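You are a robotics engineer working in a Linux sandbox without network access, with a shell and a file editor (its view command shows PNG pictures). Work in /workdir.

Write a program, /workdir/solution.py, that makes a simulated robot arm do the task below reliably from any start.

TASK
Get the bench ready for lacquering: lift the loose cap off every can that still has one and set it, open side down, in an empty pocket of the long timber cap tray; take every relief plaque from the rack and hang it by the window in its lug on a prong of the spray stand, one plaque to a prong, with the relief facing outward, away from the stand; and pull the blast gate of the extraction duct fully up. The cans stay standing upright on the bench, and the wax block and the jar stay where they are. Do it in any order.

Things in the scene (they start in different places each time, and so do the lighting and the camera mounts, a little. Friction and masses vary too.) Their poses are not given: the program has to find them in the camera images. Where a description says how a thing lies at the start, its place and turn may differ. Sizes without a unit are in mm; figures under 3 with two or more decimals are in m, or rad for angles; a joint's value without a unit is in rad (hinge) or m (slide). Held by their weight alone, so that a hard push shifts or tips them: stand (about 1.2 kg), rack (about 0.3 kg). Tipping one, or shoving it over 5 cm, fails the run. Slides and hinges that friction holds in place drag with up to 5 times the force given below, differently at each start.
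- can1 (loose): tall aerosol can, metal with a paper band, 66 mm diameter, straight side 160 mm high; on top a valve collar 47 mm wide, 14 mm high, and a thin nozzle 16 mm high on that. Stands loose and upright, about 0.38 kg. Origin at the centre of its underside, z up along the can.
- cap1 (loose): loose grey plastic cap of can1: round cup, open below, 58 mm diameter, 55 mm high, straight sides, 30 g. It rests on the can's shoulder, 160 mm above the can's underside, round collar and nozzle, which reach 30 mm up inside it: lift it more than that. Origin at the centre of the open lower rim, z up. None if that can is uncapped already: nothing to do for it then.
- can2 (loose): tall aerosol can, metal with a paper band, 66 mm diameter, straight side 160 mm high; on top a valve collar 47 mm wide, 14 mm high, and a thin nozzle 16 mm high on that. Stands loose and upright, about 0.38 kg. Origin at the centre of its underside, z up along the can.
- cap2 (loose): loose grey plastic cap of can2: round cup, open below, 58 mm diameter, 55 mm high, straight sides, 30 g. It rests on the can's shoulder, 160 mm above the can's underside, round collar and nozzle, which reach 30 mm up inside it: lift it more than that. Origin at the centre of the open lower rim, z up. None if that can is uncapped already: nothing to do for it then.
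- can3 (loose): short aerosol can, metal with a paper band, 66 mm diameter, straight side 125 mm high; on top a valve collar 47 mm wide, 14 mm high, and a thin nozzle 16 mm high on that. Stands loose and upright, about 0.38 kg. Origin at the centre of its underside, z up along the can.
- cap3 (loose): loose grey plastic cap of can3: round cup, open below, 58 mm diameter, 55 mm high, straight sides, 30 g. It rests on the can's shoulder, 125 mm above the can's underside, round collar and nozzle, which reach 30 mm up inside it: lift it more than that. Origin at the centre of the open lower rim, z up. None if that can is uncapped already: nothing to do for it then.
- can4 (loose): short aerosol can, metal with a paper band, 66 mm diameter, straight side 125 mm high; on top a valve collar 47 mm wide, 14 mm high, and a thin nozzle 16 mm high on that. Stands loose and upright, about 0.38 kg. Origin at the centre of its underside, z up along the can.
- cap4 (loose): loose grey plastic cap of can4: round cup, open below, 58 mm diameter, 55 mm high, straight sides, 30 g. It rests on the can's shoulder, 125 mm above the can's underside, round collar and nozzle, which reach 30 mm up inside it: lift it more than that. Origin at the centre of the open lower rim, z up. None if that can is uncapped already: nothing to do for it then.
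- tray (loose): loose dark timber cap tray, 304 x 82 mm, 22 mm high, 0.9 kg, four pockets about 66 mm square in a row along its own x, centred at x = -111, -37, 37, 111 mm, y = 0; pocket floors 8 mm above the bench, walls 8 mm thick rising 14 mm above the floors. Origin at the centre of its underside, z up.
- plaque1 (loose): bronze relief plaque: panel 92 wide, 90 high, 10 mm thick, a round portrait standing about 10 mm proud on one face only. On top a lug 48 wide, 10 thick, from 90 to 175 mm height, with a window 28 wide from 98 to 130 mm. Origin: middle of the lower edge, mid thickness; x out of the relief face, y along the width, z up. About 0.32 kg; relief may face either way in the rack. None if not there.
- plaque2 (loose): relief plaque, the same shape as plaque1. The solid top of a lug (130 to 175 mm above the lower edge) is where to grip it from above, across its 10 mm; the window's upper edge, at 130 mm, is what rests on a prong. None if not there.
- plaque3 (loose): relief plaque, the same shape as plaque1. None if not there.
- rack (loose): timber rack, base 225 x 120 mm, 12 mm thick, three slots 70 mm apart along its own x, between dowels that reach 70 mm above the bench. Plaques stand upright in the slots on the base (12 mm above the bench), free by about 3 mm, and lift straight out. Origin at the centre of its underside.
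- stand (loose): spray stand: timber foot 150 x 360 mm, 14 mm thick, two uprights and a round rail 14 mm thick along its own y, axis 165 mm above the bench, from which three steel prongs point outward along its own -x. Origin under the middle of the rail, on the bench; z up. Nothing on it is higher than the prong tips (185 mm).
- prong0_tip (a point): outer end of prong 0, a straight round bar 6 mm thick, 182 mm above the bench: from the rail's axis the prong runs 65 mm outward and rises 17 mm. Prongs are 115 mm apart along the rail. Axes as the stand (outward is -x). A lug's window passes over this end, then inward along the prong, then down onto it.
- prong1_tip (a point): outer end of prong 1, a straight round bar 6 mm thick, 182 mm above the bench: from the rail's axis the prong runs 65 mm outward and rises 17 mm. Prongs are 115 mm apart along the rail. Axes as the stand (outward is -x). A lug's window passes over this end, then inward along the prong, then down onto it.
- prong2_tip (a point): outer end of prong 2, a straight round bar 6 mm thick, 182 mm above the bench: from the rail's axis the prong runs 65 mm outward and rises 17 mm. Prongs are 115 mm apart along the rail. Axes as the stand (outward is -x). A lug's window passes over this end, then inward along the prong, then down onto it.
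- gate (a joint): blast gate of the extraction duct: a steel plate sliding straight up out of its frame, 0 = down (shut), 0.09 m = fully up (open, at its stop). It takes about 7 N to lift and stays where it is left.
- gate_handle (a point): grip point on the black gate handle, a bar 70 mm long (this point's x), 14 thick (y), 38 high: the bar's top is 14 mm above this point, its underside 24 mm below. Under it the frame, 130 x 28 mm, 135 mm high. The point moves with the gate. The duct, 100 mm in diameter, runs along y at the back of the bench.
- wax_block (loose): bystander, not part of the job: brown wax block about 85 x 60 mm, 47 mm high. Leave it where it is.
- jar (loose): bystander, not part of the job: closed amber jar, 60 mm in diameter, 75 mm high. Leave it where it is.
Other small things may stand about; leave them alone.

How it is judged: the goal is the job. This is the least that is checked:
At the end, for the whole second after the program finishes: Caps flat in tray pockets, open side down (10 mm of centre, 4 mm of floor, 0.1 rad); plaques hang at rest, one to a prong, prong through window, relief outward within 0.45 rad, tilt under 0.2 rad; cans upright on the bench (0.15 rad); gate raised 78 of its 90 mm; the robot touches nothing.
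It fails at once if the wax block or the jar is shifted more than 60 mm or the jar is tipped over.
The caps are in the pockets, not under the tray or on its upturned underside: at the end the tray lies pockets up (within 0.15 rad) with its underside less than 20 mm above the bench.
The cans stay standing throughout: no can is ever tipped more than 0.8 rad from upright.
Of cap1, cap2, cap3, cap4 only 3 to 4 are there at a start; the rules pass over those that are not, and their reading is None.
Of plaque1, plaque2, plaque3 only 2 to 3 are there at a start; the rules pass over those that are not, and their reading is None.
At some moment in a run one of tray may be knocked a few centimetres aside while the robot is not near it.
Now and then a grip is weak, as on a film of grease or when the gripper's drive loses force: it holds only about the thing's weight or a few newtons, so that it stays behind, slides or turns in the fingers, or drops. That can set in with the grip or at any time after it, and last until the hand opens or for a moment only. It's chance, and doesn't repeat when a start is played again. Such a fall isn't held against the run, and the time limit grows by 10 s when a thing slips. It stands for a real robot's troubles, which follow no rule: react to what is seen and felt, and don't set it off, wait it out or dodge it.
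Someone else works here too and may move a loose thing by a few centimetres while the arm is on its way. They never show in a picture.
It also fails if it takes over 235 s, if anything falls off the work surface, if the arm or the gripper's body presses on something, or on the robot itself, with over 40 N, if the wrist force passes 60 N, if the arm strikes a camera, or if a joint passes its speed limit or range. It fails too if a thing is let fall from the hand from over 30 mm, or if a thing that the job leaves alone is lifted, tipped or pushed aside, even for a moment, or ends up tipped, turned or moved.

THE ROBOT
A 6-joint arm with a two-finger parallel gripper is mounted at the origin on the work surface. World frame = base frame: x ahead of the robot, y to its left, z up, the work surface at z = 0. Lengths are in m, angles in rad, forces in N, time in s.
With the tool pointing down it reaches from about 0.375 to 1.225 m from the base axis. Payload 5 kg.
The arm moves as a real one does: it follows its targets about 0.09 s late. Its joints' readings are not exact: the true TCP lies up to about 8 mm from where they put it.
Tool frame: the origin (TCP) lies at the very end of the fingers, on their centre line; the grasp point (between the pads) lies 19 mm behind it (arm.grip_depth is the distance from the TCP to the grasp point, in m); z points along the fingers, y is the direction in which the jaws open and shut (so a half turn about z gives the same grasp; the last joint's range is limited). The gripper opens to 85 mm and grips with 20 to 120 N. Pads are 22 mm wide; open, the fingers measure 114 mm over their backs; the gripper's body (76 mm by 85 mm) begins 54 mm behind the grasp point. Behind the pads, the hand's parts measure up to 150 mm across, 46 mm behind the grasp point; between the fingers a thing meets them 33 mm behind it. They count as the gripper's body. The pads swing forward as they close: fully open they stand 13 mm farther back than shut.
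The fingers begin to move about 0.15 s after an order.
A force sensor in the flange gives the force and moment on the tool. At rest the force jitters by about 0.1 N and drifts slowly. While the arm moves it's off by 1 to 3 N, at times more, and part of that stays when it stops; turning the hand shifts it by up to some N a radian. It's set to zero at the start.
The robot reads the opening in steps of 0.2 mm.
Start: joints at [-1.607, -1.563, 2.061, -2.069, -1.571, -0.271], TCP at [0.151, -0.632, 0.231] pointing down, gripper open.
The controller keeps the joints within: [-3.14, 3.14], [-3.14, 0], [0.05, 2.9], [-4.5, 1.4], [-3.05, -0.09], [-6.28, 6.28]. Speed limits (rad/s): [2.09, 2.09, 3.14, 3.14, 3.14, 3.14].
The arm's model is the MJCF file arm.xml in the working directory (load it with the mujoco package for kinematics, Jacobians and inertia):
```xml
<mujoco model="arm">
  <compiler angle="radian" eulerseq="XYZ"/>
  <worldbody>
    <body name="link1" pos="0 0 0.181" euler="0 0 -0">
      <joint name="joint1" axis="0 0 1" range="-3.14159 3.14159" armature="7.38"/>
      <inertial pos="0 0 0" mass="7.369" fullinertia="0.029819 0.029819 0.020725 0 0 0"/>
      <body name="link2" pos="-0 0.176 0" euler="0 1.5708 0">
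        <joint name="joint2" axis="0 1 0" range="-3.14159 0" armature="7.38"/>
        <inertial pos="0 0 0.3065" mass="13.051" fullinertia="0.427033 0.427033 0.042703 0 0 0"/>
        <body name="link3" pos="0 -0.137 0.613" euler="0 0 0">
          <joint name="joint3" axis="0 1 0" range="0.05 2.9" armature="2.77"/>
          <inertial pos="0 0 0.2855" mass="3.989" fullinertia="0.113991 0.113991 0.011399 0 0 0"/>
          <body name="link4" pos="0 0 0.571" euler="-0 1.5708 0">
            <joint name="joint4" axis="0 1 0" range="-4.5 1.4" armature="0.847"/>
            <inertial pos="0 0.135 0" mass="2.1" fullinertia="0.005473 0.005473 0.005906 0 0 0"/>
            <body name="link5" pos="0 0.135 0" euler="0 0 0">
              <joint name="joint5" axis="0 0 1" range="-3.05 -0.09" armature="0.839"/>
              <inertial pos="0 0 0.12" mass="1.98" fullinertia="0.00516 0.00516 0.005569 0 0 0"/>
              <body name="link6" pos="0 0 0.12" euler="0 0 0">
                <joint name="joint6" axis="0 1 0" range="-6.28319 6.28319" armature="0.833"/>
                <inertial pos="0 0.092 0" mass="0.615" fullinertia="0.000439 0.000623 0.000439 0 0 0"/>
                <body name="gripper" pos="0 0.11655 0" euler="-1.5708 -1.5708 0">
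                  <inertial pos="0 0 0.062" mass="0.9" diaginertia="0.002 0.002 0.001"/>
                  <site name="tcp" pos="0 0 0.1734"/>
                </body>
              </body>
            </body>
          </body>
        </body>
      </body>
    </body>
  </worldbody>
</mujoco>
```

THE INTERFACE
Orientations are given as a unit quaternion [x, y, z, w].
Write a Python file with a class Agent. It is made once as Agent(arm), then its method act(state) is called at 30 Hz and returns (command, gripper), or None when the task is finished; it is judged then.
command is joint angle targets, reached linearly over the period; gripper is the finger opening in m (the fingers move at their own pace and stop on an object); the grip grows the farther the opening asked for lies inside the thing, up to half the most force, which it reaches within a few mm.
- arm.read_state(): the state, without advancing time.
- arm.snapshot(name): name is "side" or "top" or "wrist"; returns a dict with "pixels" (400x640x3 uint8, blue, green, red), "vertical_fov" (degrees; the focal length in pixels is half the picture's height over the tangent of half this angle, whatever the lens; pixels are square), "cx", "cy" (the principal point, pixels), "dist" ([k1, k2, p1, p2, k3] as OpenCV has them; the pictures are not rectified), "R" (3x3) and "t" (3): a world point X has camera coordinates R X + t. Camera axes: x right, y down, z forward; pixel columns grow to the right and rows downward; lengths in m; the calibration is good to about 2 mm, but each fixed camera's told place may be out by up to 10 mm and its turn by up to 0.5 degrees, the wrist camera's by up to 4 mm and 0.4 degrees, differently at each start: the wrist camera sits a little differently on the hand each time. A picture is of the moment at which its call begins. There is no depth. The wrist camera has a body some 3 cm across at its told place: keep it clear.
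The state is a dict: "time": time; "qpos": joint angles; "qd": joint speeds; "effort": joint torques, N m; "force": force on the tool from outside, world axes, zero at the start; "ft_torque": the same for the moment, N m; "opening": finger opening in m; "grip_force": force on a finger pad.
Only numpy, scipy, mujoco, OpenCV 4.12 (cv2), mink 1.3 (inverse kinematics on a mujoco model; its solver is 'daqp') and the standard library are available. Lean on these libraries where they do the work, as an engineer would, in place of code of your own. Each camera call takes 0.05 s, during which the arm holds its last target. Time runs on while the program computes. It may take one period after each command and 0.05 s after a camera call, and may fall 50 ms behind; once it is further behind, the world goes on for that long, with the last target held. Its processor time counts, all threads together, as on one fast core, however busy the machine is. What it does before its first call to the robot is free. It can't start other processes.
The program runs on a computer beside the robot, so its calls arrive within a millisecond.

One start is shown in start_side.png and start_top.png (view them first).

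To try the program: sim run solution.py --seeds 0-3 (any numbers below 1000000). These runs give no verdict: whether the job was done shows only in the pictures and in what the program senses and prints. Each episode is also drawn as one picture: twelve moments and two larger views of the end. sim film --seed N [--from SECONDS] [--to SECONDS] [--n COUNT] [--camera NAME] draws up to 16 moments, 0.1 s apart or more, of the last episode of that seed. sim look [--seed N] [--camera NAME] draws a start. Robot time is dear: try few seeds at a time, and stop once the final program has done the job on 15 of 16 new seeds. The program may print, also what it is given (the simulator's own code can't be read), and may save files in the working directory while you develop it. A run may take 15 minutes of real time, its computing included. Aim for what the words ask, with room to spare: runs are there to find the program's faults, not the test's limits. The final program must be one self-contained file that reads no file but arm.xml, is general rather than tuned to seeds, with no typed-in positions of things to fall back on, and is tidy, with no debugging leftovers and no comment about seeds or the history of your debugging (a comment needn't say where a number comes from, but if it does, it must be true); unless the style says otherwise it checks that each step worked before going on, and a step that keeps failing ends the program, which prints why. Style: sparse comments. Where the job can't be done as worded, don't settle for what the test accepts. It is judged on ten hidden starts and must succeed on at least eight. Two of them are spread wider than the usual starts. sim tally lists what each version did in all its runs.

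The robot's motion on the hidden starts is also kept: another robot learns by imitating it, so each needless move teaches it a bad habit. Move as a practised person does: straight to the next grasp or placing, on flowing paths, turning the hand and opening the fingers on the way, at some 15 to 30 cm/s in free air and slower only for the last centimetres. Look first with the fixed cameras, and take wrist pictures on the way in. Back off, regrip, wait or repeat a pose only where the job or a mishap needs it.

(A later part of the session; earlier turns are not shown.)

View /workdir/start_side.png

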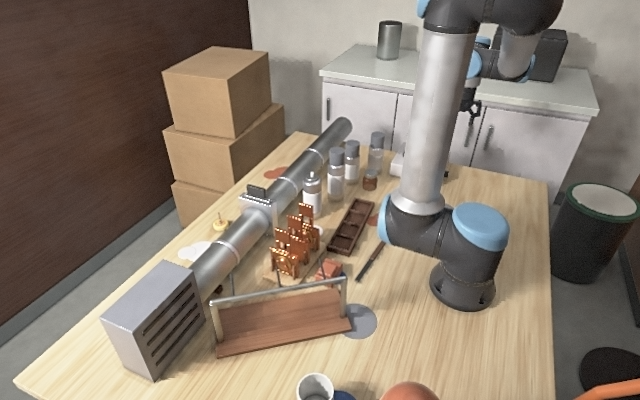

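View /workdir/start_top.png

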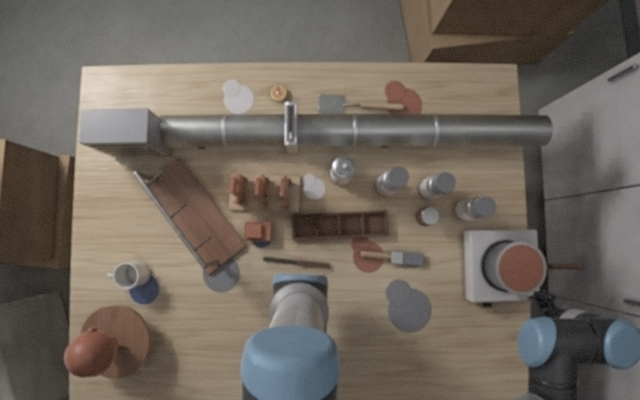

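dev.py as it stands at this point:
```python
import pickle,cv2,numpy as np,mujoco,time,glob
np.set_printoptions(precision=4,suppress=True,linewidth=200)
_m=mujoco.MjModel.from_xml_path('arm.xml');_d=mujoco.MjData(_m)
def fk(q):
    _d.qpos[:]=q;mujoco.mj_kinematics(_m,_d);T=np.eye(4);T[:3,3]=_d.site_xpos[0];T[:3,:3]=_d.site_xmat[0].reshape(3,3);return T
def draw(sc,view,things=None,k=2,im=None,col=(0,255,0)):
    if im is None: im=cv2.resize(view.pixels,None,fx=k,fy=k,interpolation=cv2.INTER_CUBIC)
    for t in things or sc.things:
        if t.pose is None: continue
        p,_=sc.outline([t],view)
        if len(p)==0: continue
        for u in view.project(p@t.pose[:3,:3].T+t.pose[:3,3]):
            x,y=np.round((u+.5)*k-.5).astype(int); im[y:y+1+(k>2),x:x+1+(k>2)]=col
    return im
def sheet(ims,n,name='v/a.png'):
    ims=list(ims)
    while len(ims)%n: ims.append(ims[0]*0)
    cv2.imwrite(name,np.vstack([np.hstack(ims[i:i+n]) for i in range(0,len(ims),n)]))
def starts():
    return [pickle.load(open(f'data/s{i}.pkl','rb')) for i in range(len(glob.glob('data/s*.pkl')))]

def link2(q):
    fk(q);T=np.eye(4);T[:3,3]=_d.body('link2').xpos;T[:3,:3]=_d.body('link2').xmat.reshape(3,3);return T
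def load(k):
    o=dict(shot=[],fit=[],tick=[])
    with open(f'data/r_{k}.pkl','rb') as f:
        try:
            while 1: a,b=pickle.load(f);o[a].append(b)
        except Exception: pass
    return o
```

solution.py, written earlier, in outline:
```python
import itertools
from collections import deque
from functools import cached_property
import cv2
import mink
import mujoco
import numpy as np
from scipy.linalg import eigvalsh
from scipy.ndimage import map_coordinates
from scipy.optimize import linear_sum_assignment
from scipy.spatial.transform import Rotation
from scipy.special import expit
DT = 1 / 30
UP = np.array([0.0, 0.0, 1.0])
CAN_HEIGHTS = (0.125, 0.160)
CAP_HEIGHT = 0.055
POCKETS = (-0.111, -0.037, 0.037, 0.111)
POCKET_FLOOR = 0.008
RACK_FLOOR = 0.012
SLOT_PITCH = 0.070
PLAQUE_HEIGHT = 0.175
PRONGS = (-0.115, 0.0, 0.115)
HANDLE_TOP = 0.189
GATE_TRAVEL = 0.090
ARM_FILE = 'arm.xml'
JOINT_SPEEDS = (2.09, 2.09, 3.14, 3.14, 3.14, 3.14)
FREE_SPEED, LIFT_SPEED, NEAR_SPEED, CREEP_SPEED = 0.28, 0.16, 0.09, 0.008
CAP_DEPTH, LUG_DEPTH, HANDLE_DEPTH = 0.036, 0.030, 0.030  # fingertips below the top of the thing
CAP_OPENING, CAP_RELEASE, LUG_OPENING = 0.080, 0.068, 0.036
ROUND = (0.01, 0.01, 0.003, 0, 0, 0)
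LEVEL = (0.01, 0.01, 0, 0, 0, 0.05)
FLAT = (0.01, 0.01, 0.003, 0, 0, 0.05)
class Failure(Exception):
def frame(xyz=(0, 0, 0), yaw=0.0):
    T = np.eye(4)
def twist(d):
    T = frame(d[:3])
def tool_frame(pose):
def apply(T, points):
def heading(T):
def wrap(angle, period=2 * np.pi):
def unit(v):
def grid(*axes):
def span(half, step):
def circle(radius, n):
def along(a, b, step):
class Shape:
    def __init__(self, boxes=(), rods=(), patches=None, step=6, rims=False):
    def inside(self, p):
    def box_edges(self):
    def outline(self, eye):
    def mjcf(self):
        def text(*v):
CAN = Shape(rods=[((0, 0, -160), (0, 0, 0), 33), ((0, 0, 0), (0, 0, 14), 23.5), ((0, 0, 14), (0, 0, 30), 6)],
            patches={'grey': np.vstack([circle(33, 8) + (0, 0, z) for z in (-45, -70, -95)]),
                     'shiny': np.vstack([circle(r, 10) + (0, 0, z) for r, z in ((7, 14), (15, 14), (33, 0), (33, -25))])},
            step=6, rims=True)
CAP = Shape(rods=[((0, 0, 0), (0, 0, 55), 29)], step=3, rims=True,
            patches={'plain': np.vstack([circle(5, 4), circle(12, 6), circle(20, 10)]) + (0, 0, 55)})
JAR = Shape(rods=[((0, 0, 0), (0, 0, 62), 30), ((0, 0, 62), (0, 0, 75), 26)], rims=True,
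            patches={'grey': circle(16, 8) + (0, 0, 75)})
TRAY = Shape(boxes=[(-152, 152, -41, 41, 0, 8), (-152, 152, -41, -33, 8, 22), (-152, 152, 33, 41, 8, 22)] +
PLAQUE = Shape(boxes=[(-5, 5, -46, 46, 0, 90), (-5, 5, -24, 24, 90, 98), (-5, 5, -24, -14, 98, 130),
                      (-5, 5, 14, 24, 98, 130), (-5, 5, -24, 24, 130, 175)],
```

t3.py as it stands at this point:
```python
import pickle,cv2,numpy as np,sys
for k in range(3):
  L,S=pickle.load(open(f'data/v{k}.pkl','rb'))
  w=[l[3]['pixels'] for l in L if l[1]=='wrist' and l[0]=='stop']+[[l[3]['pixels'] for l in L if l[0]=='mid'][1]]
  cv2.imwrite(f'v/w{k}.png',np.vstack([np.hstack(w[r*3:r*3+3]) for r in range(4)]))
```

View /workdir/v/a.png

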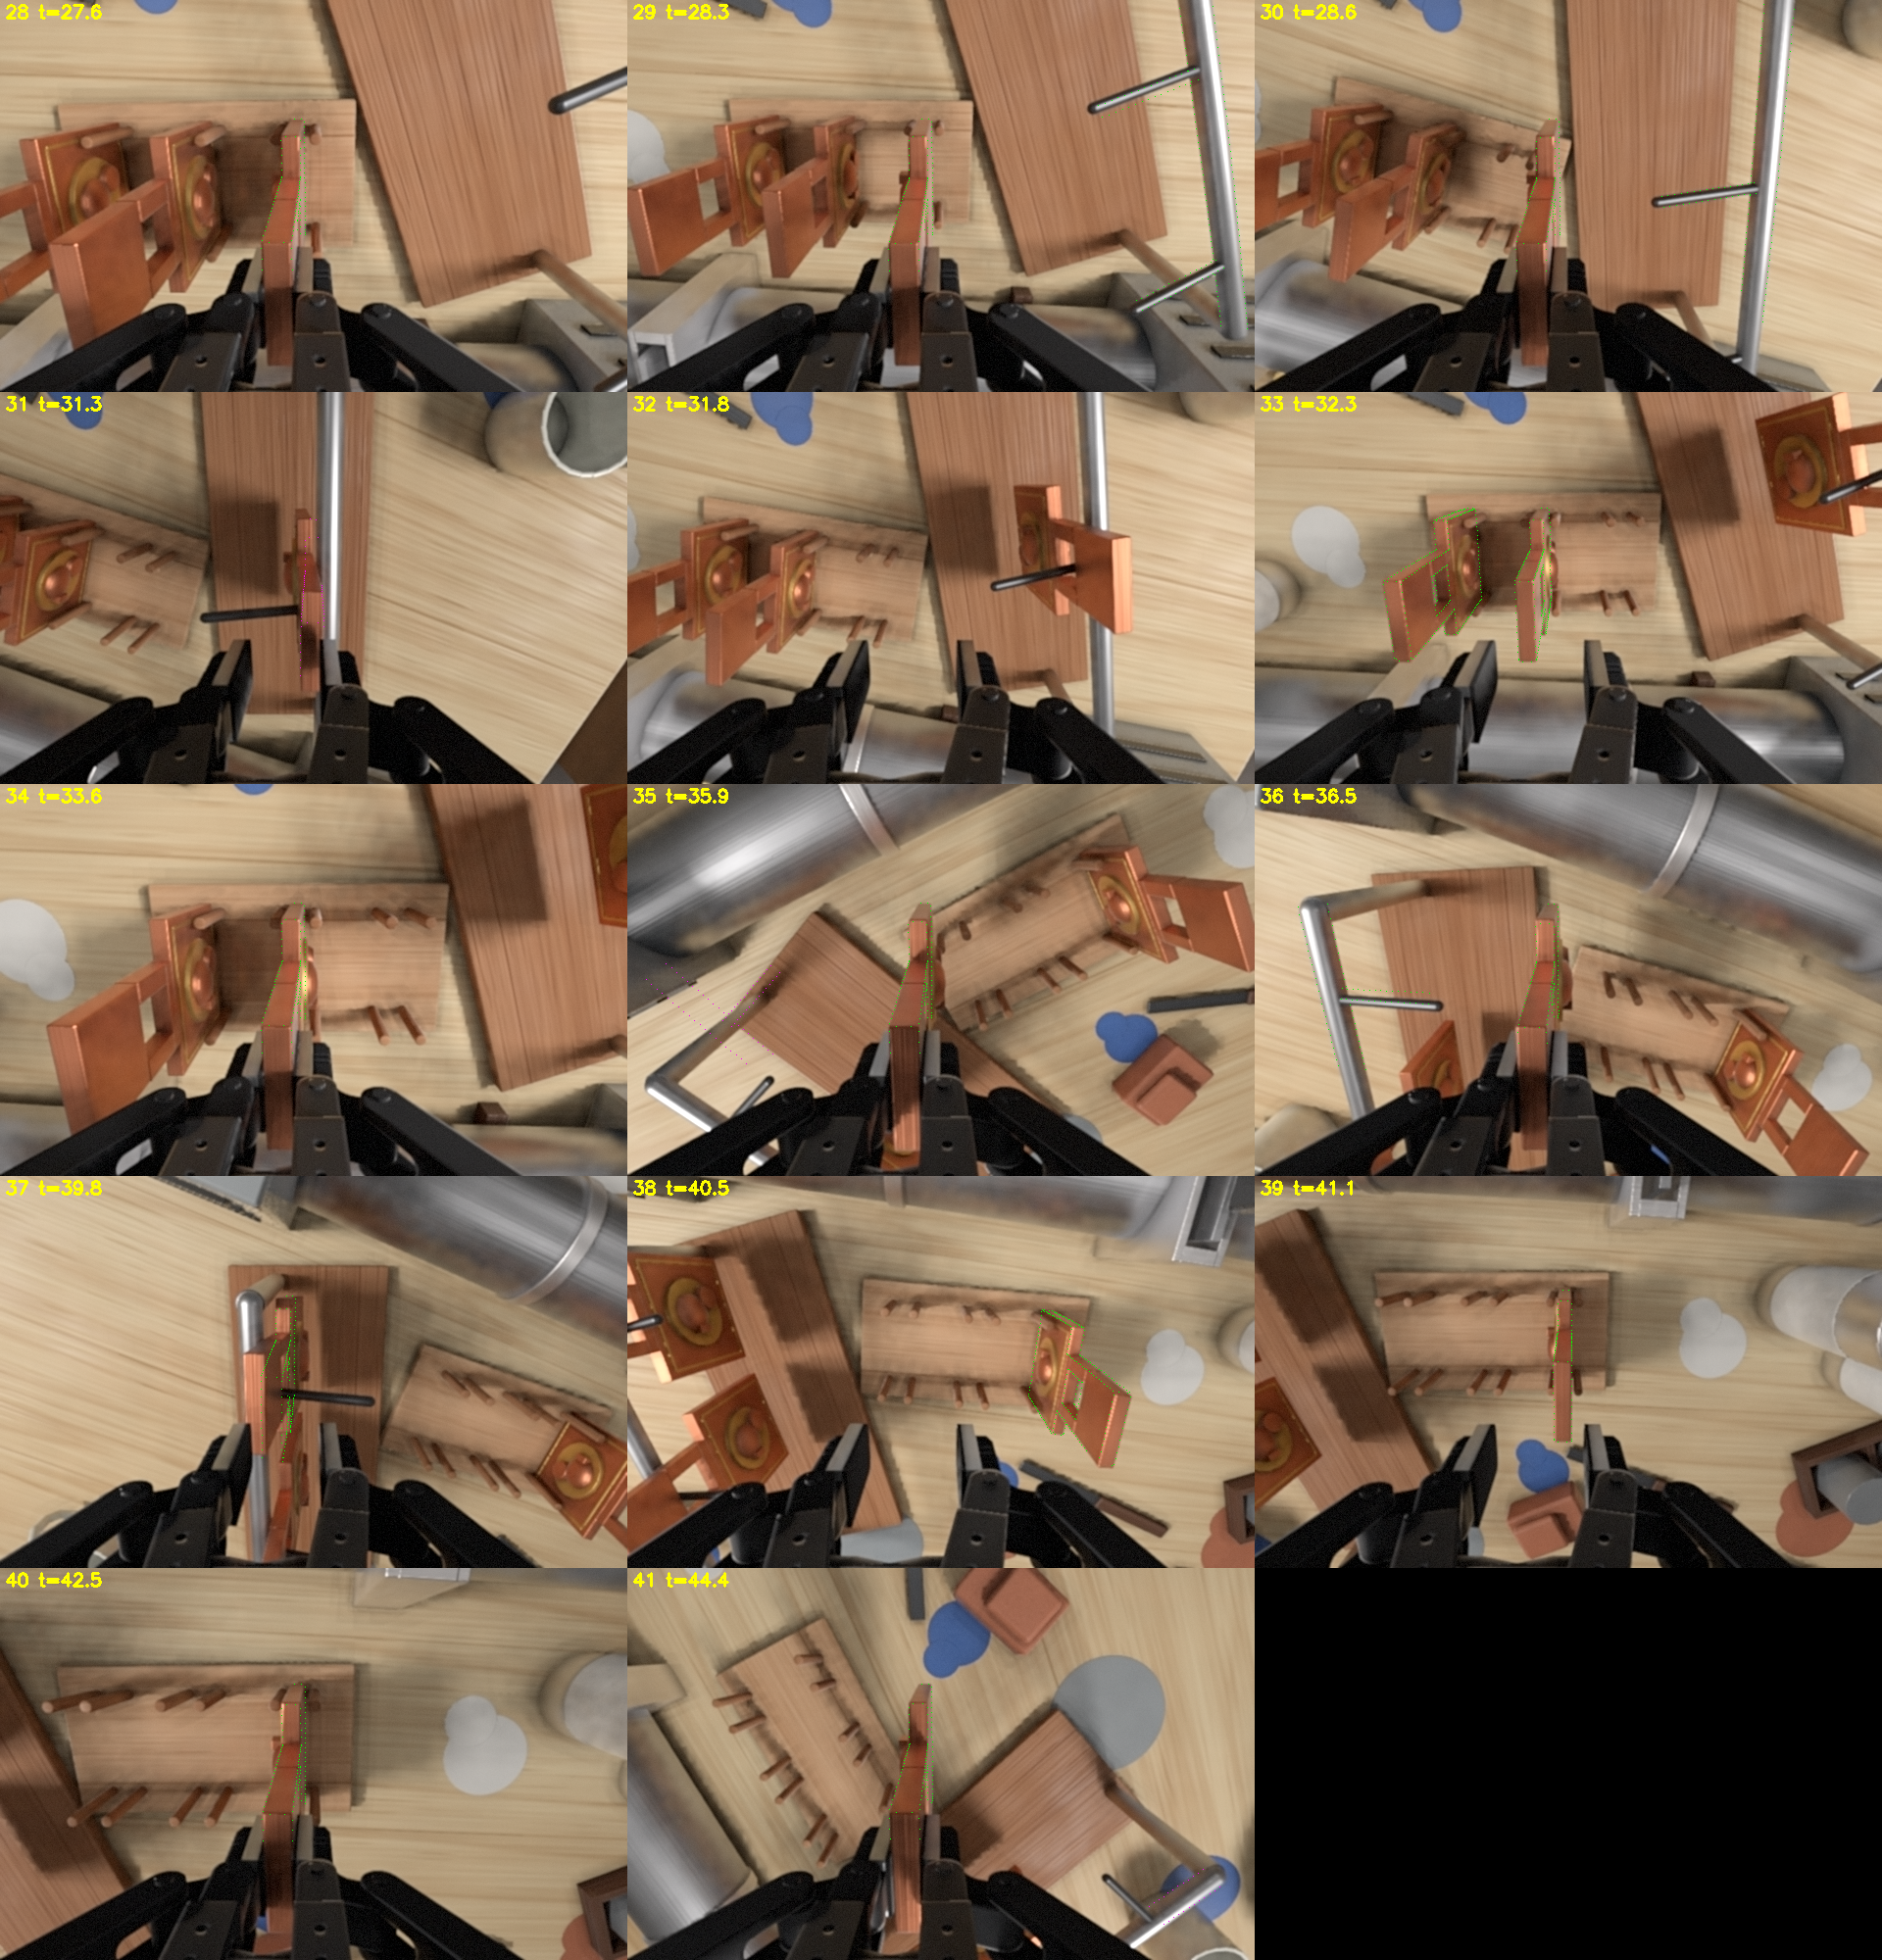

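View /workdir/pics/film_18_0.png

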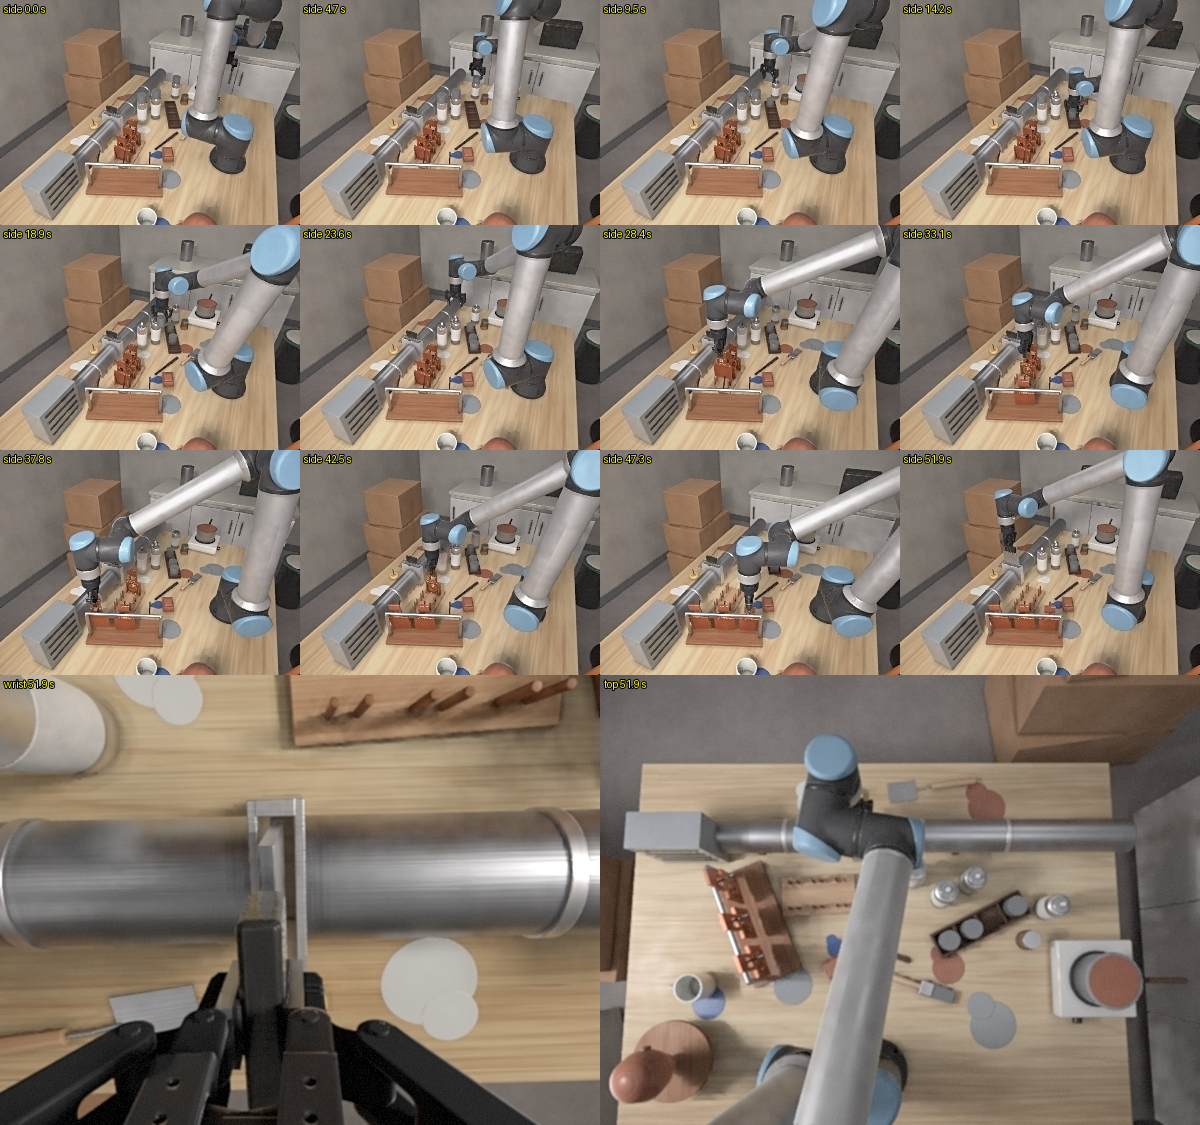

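```bash
cd /workdir; cp data/r_5d53.pkl data/r_a0.pkl; cat > t12.py <<'E'
from dev import *
from solution import *
import solution
o=load('a0')
def view(j):
    f=[f for f in o['fit'] if f['shot']==j]
    v=View(o['shot'][j]['shot'],f[-1]['bench']);v.extrinsic=f[-1]['ext'];return v,f
sc=Scene()
for f in o['fit']:
    if f['nm']=='CAN' and f['q']>.3:
        v,_=view(f['shot']);P=f['poses'][f['i']]
        pts=np.vstack([circle(r,n) for r,n in((.003,4),(.009,10),(.015,16),(.021,22))])
        r=[]
        for z in (.055,.014,.03):
            uv=v.project(apply(P,pts+z*UP));r.append(v.sample(v.colour('plain'),uv[None]).mean())
        print(f['shot'],f['i'],len(f['g']),np.round(r,2))
ims=[]
vs=[]
for j in (44,45):
    v,f=view(j);vs.append((v,f[-1]['poses'][15]))
for k in range(3):
  L,S=pickle.load(open(f'data/v{k}.pkl','rb'))
  v=View(L[2][3]);bench=v.bench;T=fk(L[2][2]['qpos']);C,q=wrist_correction(v,T,.0855)
  tag,n,st,c=L[44];v=View(c,bench);T=fk(st['qpos']);v.extrinsic=v.extrinsic@T@C@np.linalg.inv(T)
  vs.append((v,frame([(.697,.05,.003),(.687,.004,.003),(.699,-.033,.003)][k])))
for v,P in vs:
    res=[]
    for wo,wi,li in ((14,9,55),(14,10,55),(15,10,55),(14,9,57),(14,10,57),(16,11,55),(15,9,55)):
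        t=Thing(Shape(boxes=[(-65,65,-wo,-wi,0,135),(-65,65,wi,wo,0,135),(-65,-li,-wi,wi,0,135),(li,65,-wi,wi,0,135)],step=3));t.pose=P
        sc.frame.pose=None
        # top edges only
        k=t.shape.points[:,2]>.134;t.shape.points=t.shape.points[k];t.shape.tangents=t.shape.tangents[k]
        sc.search([t],[v],grid(span(.008,.001),span(.008,.001),span(.004,.002),span(.02,.02)),1.);q=sc.refine([t],v,FLAT,(3,2,2));print((wo,wi,li),(t.position*1000).round(1),'%.3f %.2f'%(heading(t.pose),q))
    print()
    u=v.project(t.position+.135*UP);x,y=(np.clip(u,(64,112),(576,288))*4).astype(int)
    ims.append(cv2.resize(v.pixels,None,fx=4,fy=4,interpolation=cv2.INTER_CUBIC)[y-440:y+440,x-190:x+190])
sheet(ims,5)
E
python t12.py
```

View /workdir/v/a.png

```text
4 0 2 [0.63 0.46 0.51]
5 0 2 [0.95 0.85 0.94]
10 2 2 [0.   0.29 0.05]
11 2 2 [0.95 0.85 0.91]
11 3 1 [0.49 0.57 0.66]
17 1 2 [0.95 0.86 0.88]
22 3 1 [0.35 0.65 0.42]
22 3 1 [0.36 0.57 0.47]
22 3 1 [0.35 0.65 0.42]
22 3 1 [0.36 0.57 0.47]
23 3 1 [0.32 0.61 0.47]
24 3 1 [0.36 0.58 0.52]
24 3 1 [0.33 0.54 0.55]
(14, 9, 55) [698.3  47.2   4.9] -0.021 0.51
(14, 10, 55) [701.   50.5  -1.3] -0.015 0.44
(15, 10, 55) [701.1  51.   -1.4] -0.014 0.42
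(14, 9, 57) [698.6  47.1   5. ] -0.022 0.39
(14, 10, 57) [701.1  50.5  -0.9] -0.020 0.34
(16, 11, 55) [697.2  50.3   7. ] -0.017 0.45
(15, 9, 55) [701.   45.1  -1.3] -0.022 0.50

(14, 9, 55) [697.3  47.8   3.3] -0.006 0.50
(14, 10, 55) [697.3  47.8   2.9] -0.004 0.51
(15, 10, 55) [697.6  47.6  -2.6] 0.002 0.52
(14, 9, 57) [699.   47.8   3.5] -0.006 0.45
(14, 10, 57) [699.1  47.8   3. ] -0.004 0.47
(16, 11, 55) [696.9  50.4   7.5] -0.007 0.74
(15, 9, 55) [697.4  47.5  -0.3] -0.018 0.51

(14, 9, 55) [696.4  55.6   4.3] -0.007 0.80
(14, 10, 55) [696.5  55.5   5.9] 0.000 0.81
(15, 10, 55) [696.5  55.8  -2.4] -0.000 0.70
(14, 9, 57) [696.3  55.6   4.2] -0.008 0.63
(14, 10, 57) [696.3  55.6   4.2] 0.001 0.61
(16, 11, 55) [696.4  51.9   5.3] -0.003 0.80
(15, 9, 55) [696.5  56.3  -2.4] -0.009 0.69

(14, 9, 55) [688.3   4.1   7.8] -0.001 0.57
(14, 10, 55) [688.4   4.1   0.2] -0.008 0.56
(15, 10, 55) [688.3   3.   -1.3] -0.001 0.55
(14, 9, 57) [688.3   4.3   5.6] -0.008 0.48
(14, 10, 57) [686.1   4.2   2.3] -0.010 0.39
(16, 11, 55) [688.3   7.4   6.9] -0.015 0.60
(15, 9, 55) [688.3   2.9  -1.5] -0.001 0.58

(14, 9, 55) [698.7 -27.5   4.4] -0.010 0.75
(14, 10, 55) [698.7 -27.1   4.4] -0.006 0.55
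(15, 10, 55) [698.9 -29.3   6.2] -0.017 0.64
(14, 9, 57) [698.2 -28.1   2.3] -0.012 0.62
(14, 10, 57) [698.5 -27.4   3.3] -0.006 0.51
(16, 11, 55) [698.8 -29.6   5.6] -0.022 0.65
(15, 9, 55) [698.5 -28.3   3.5] -0.006 0.74
```

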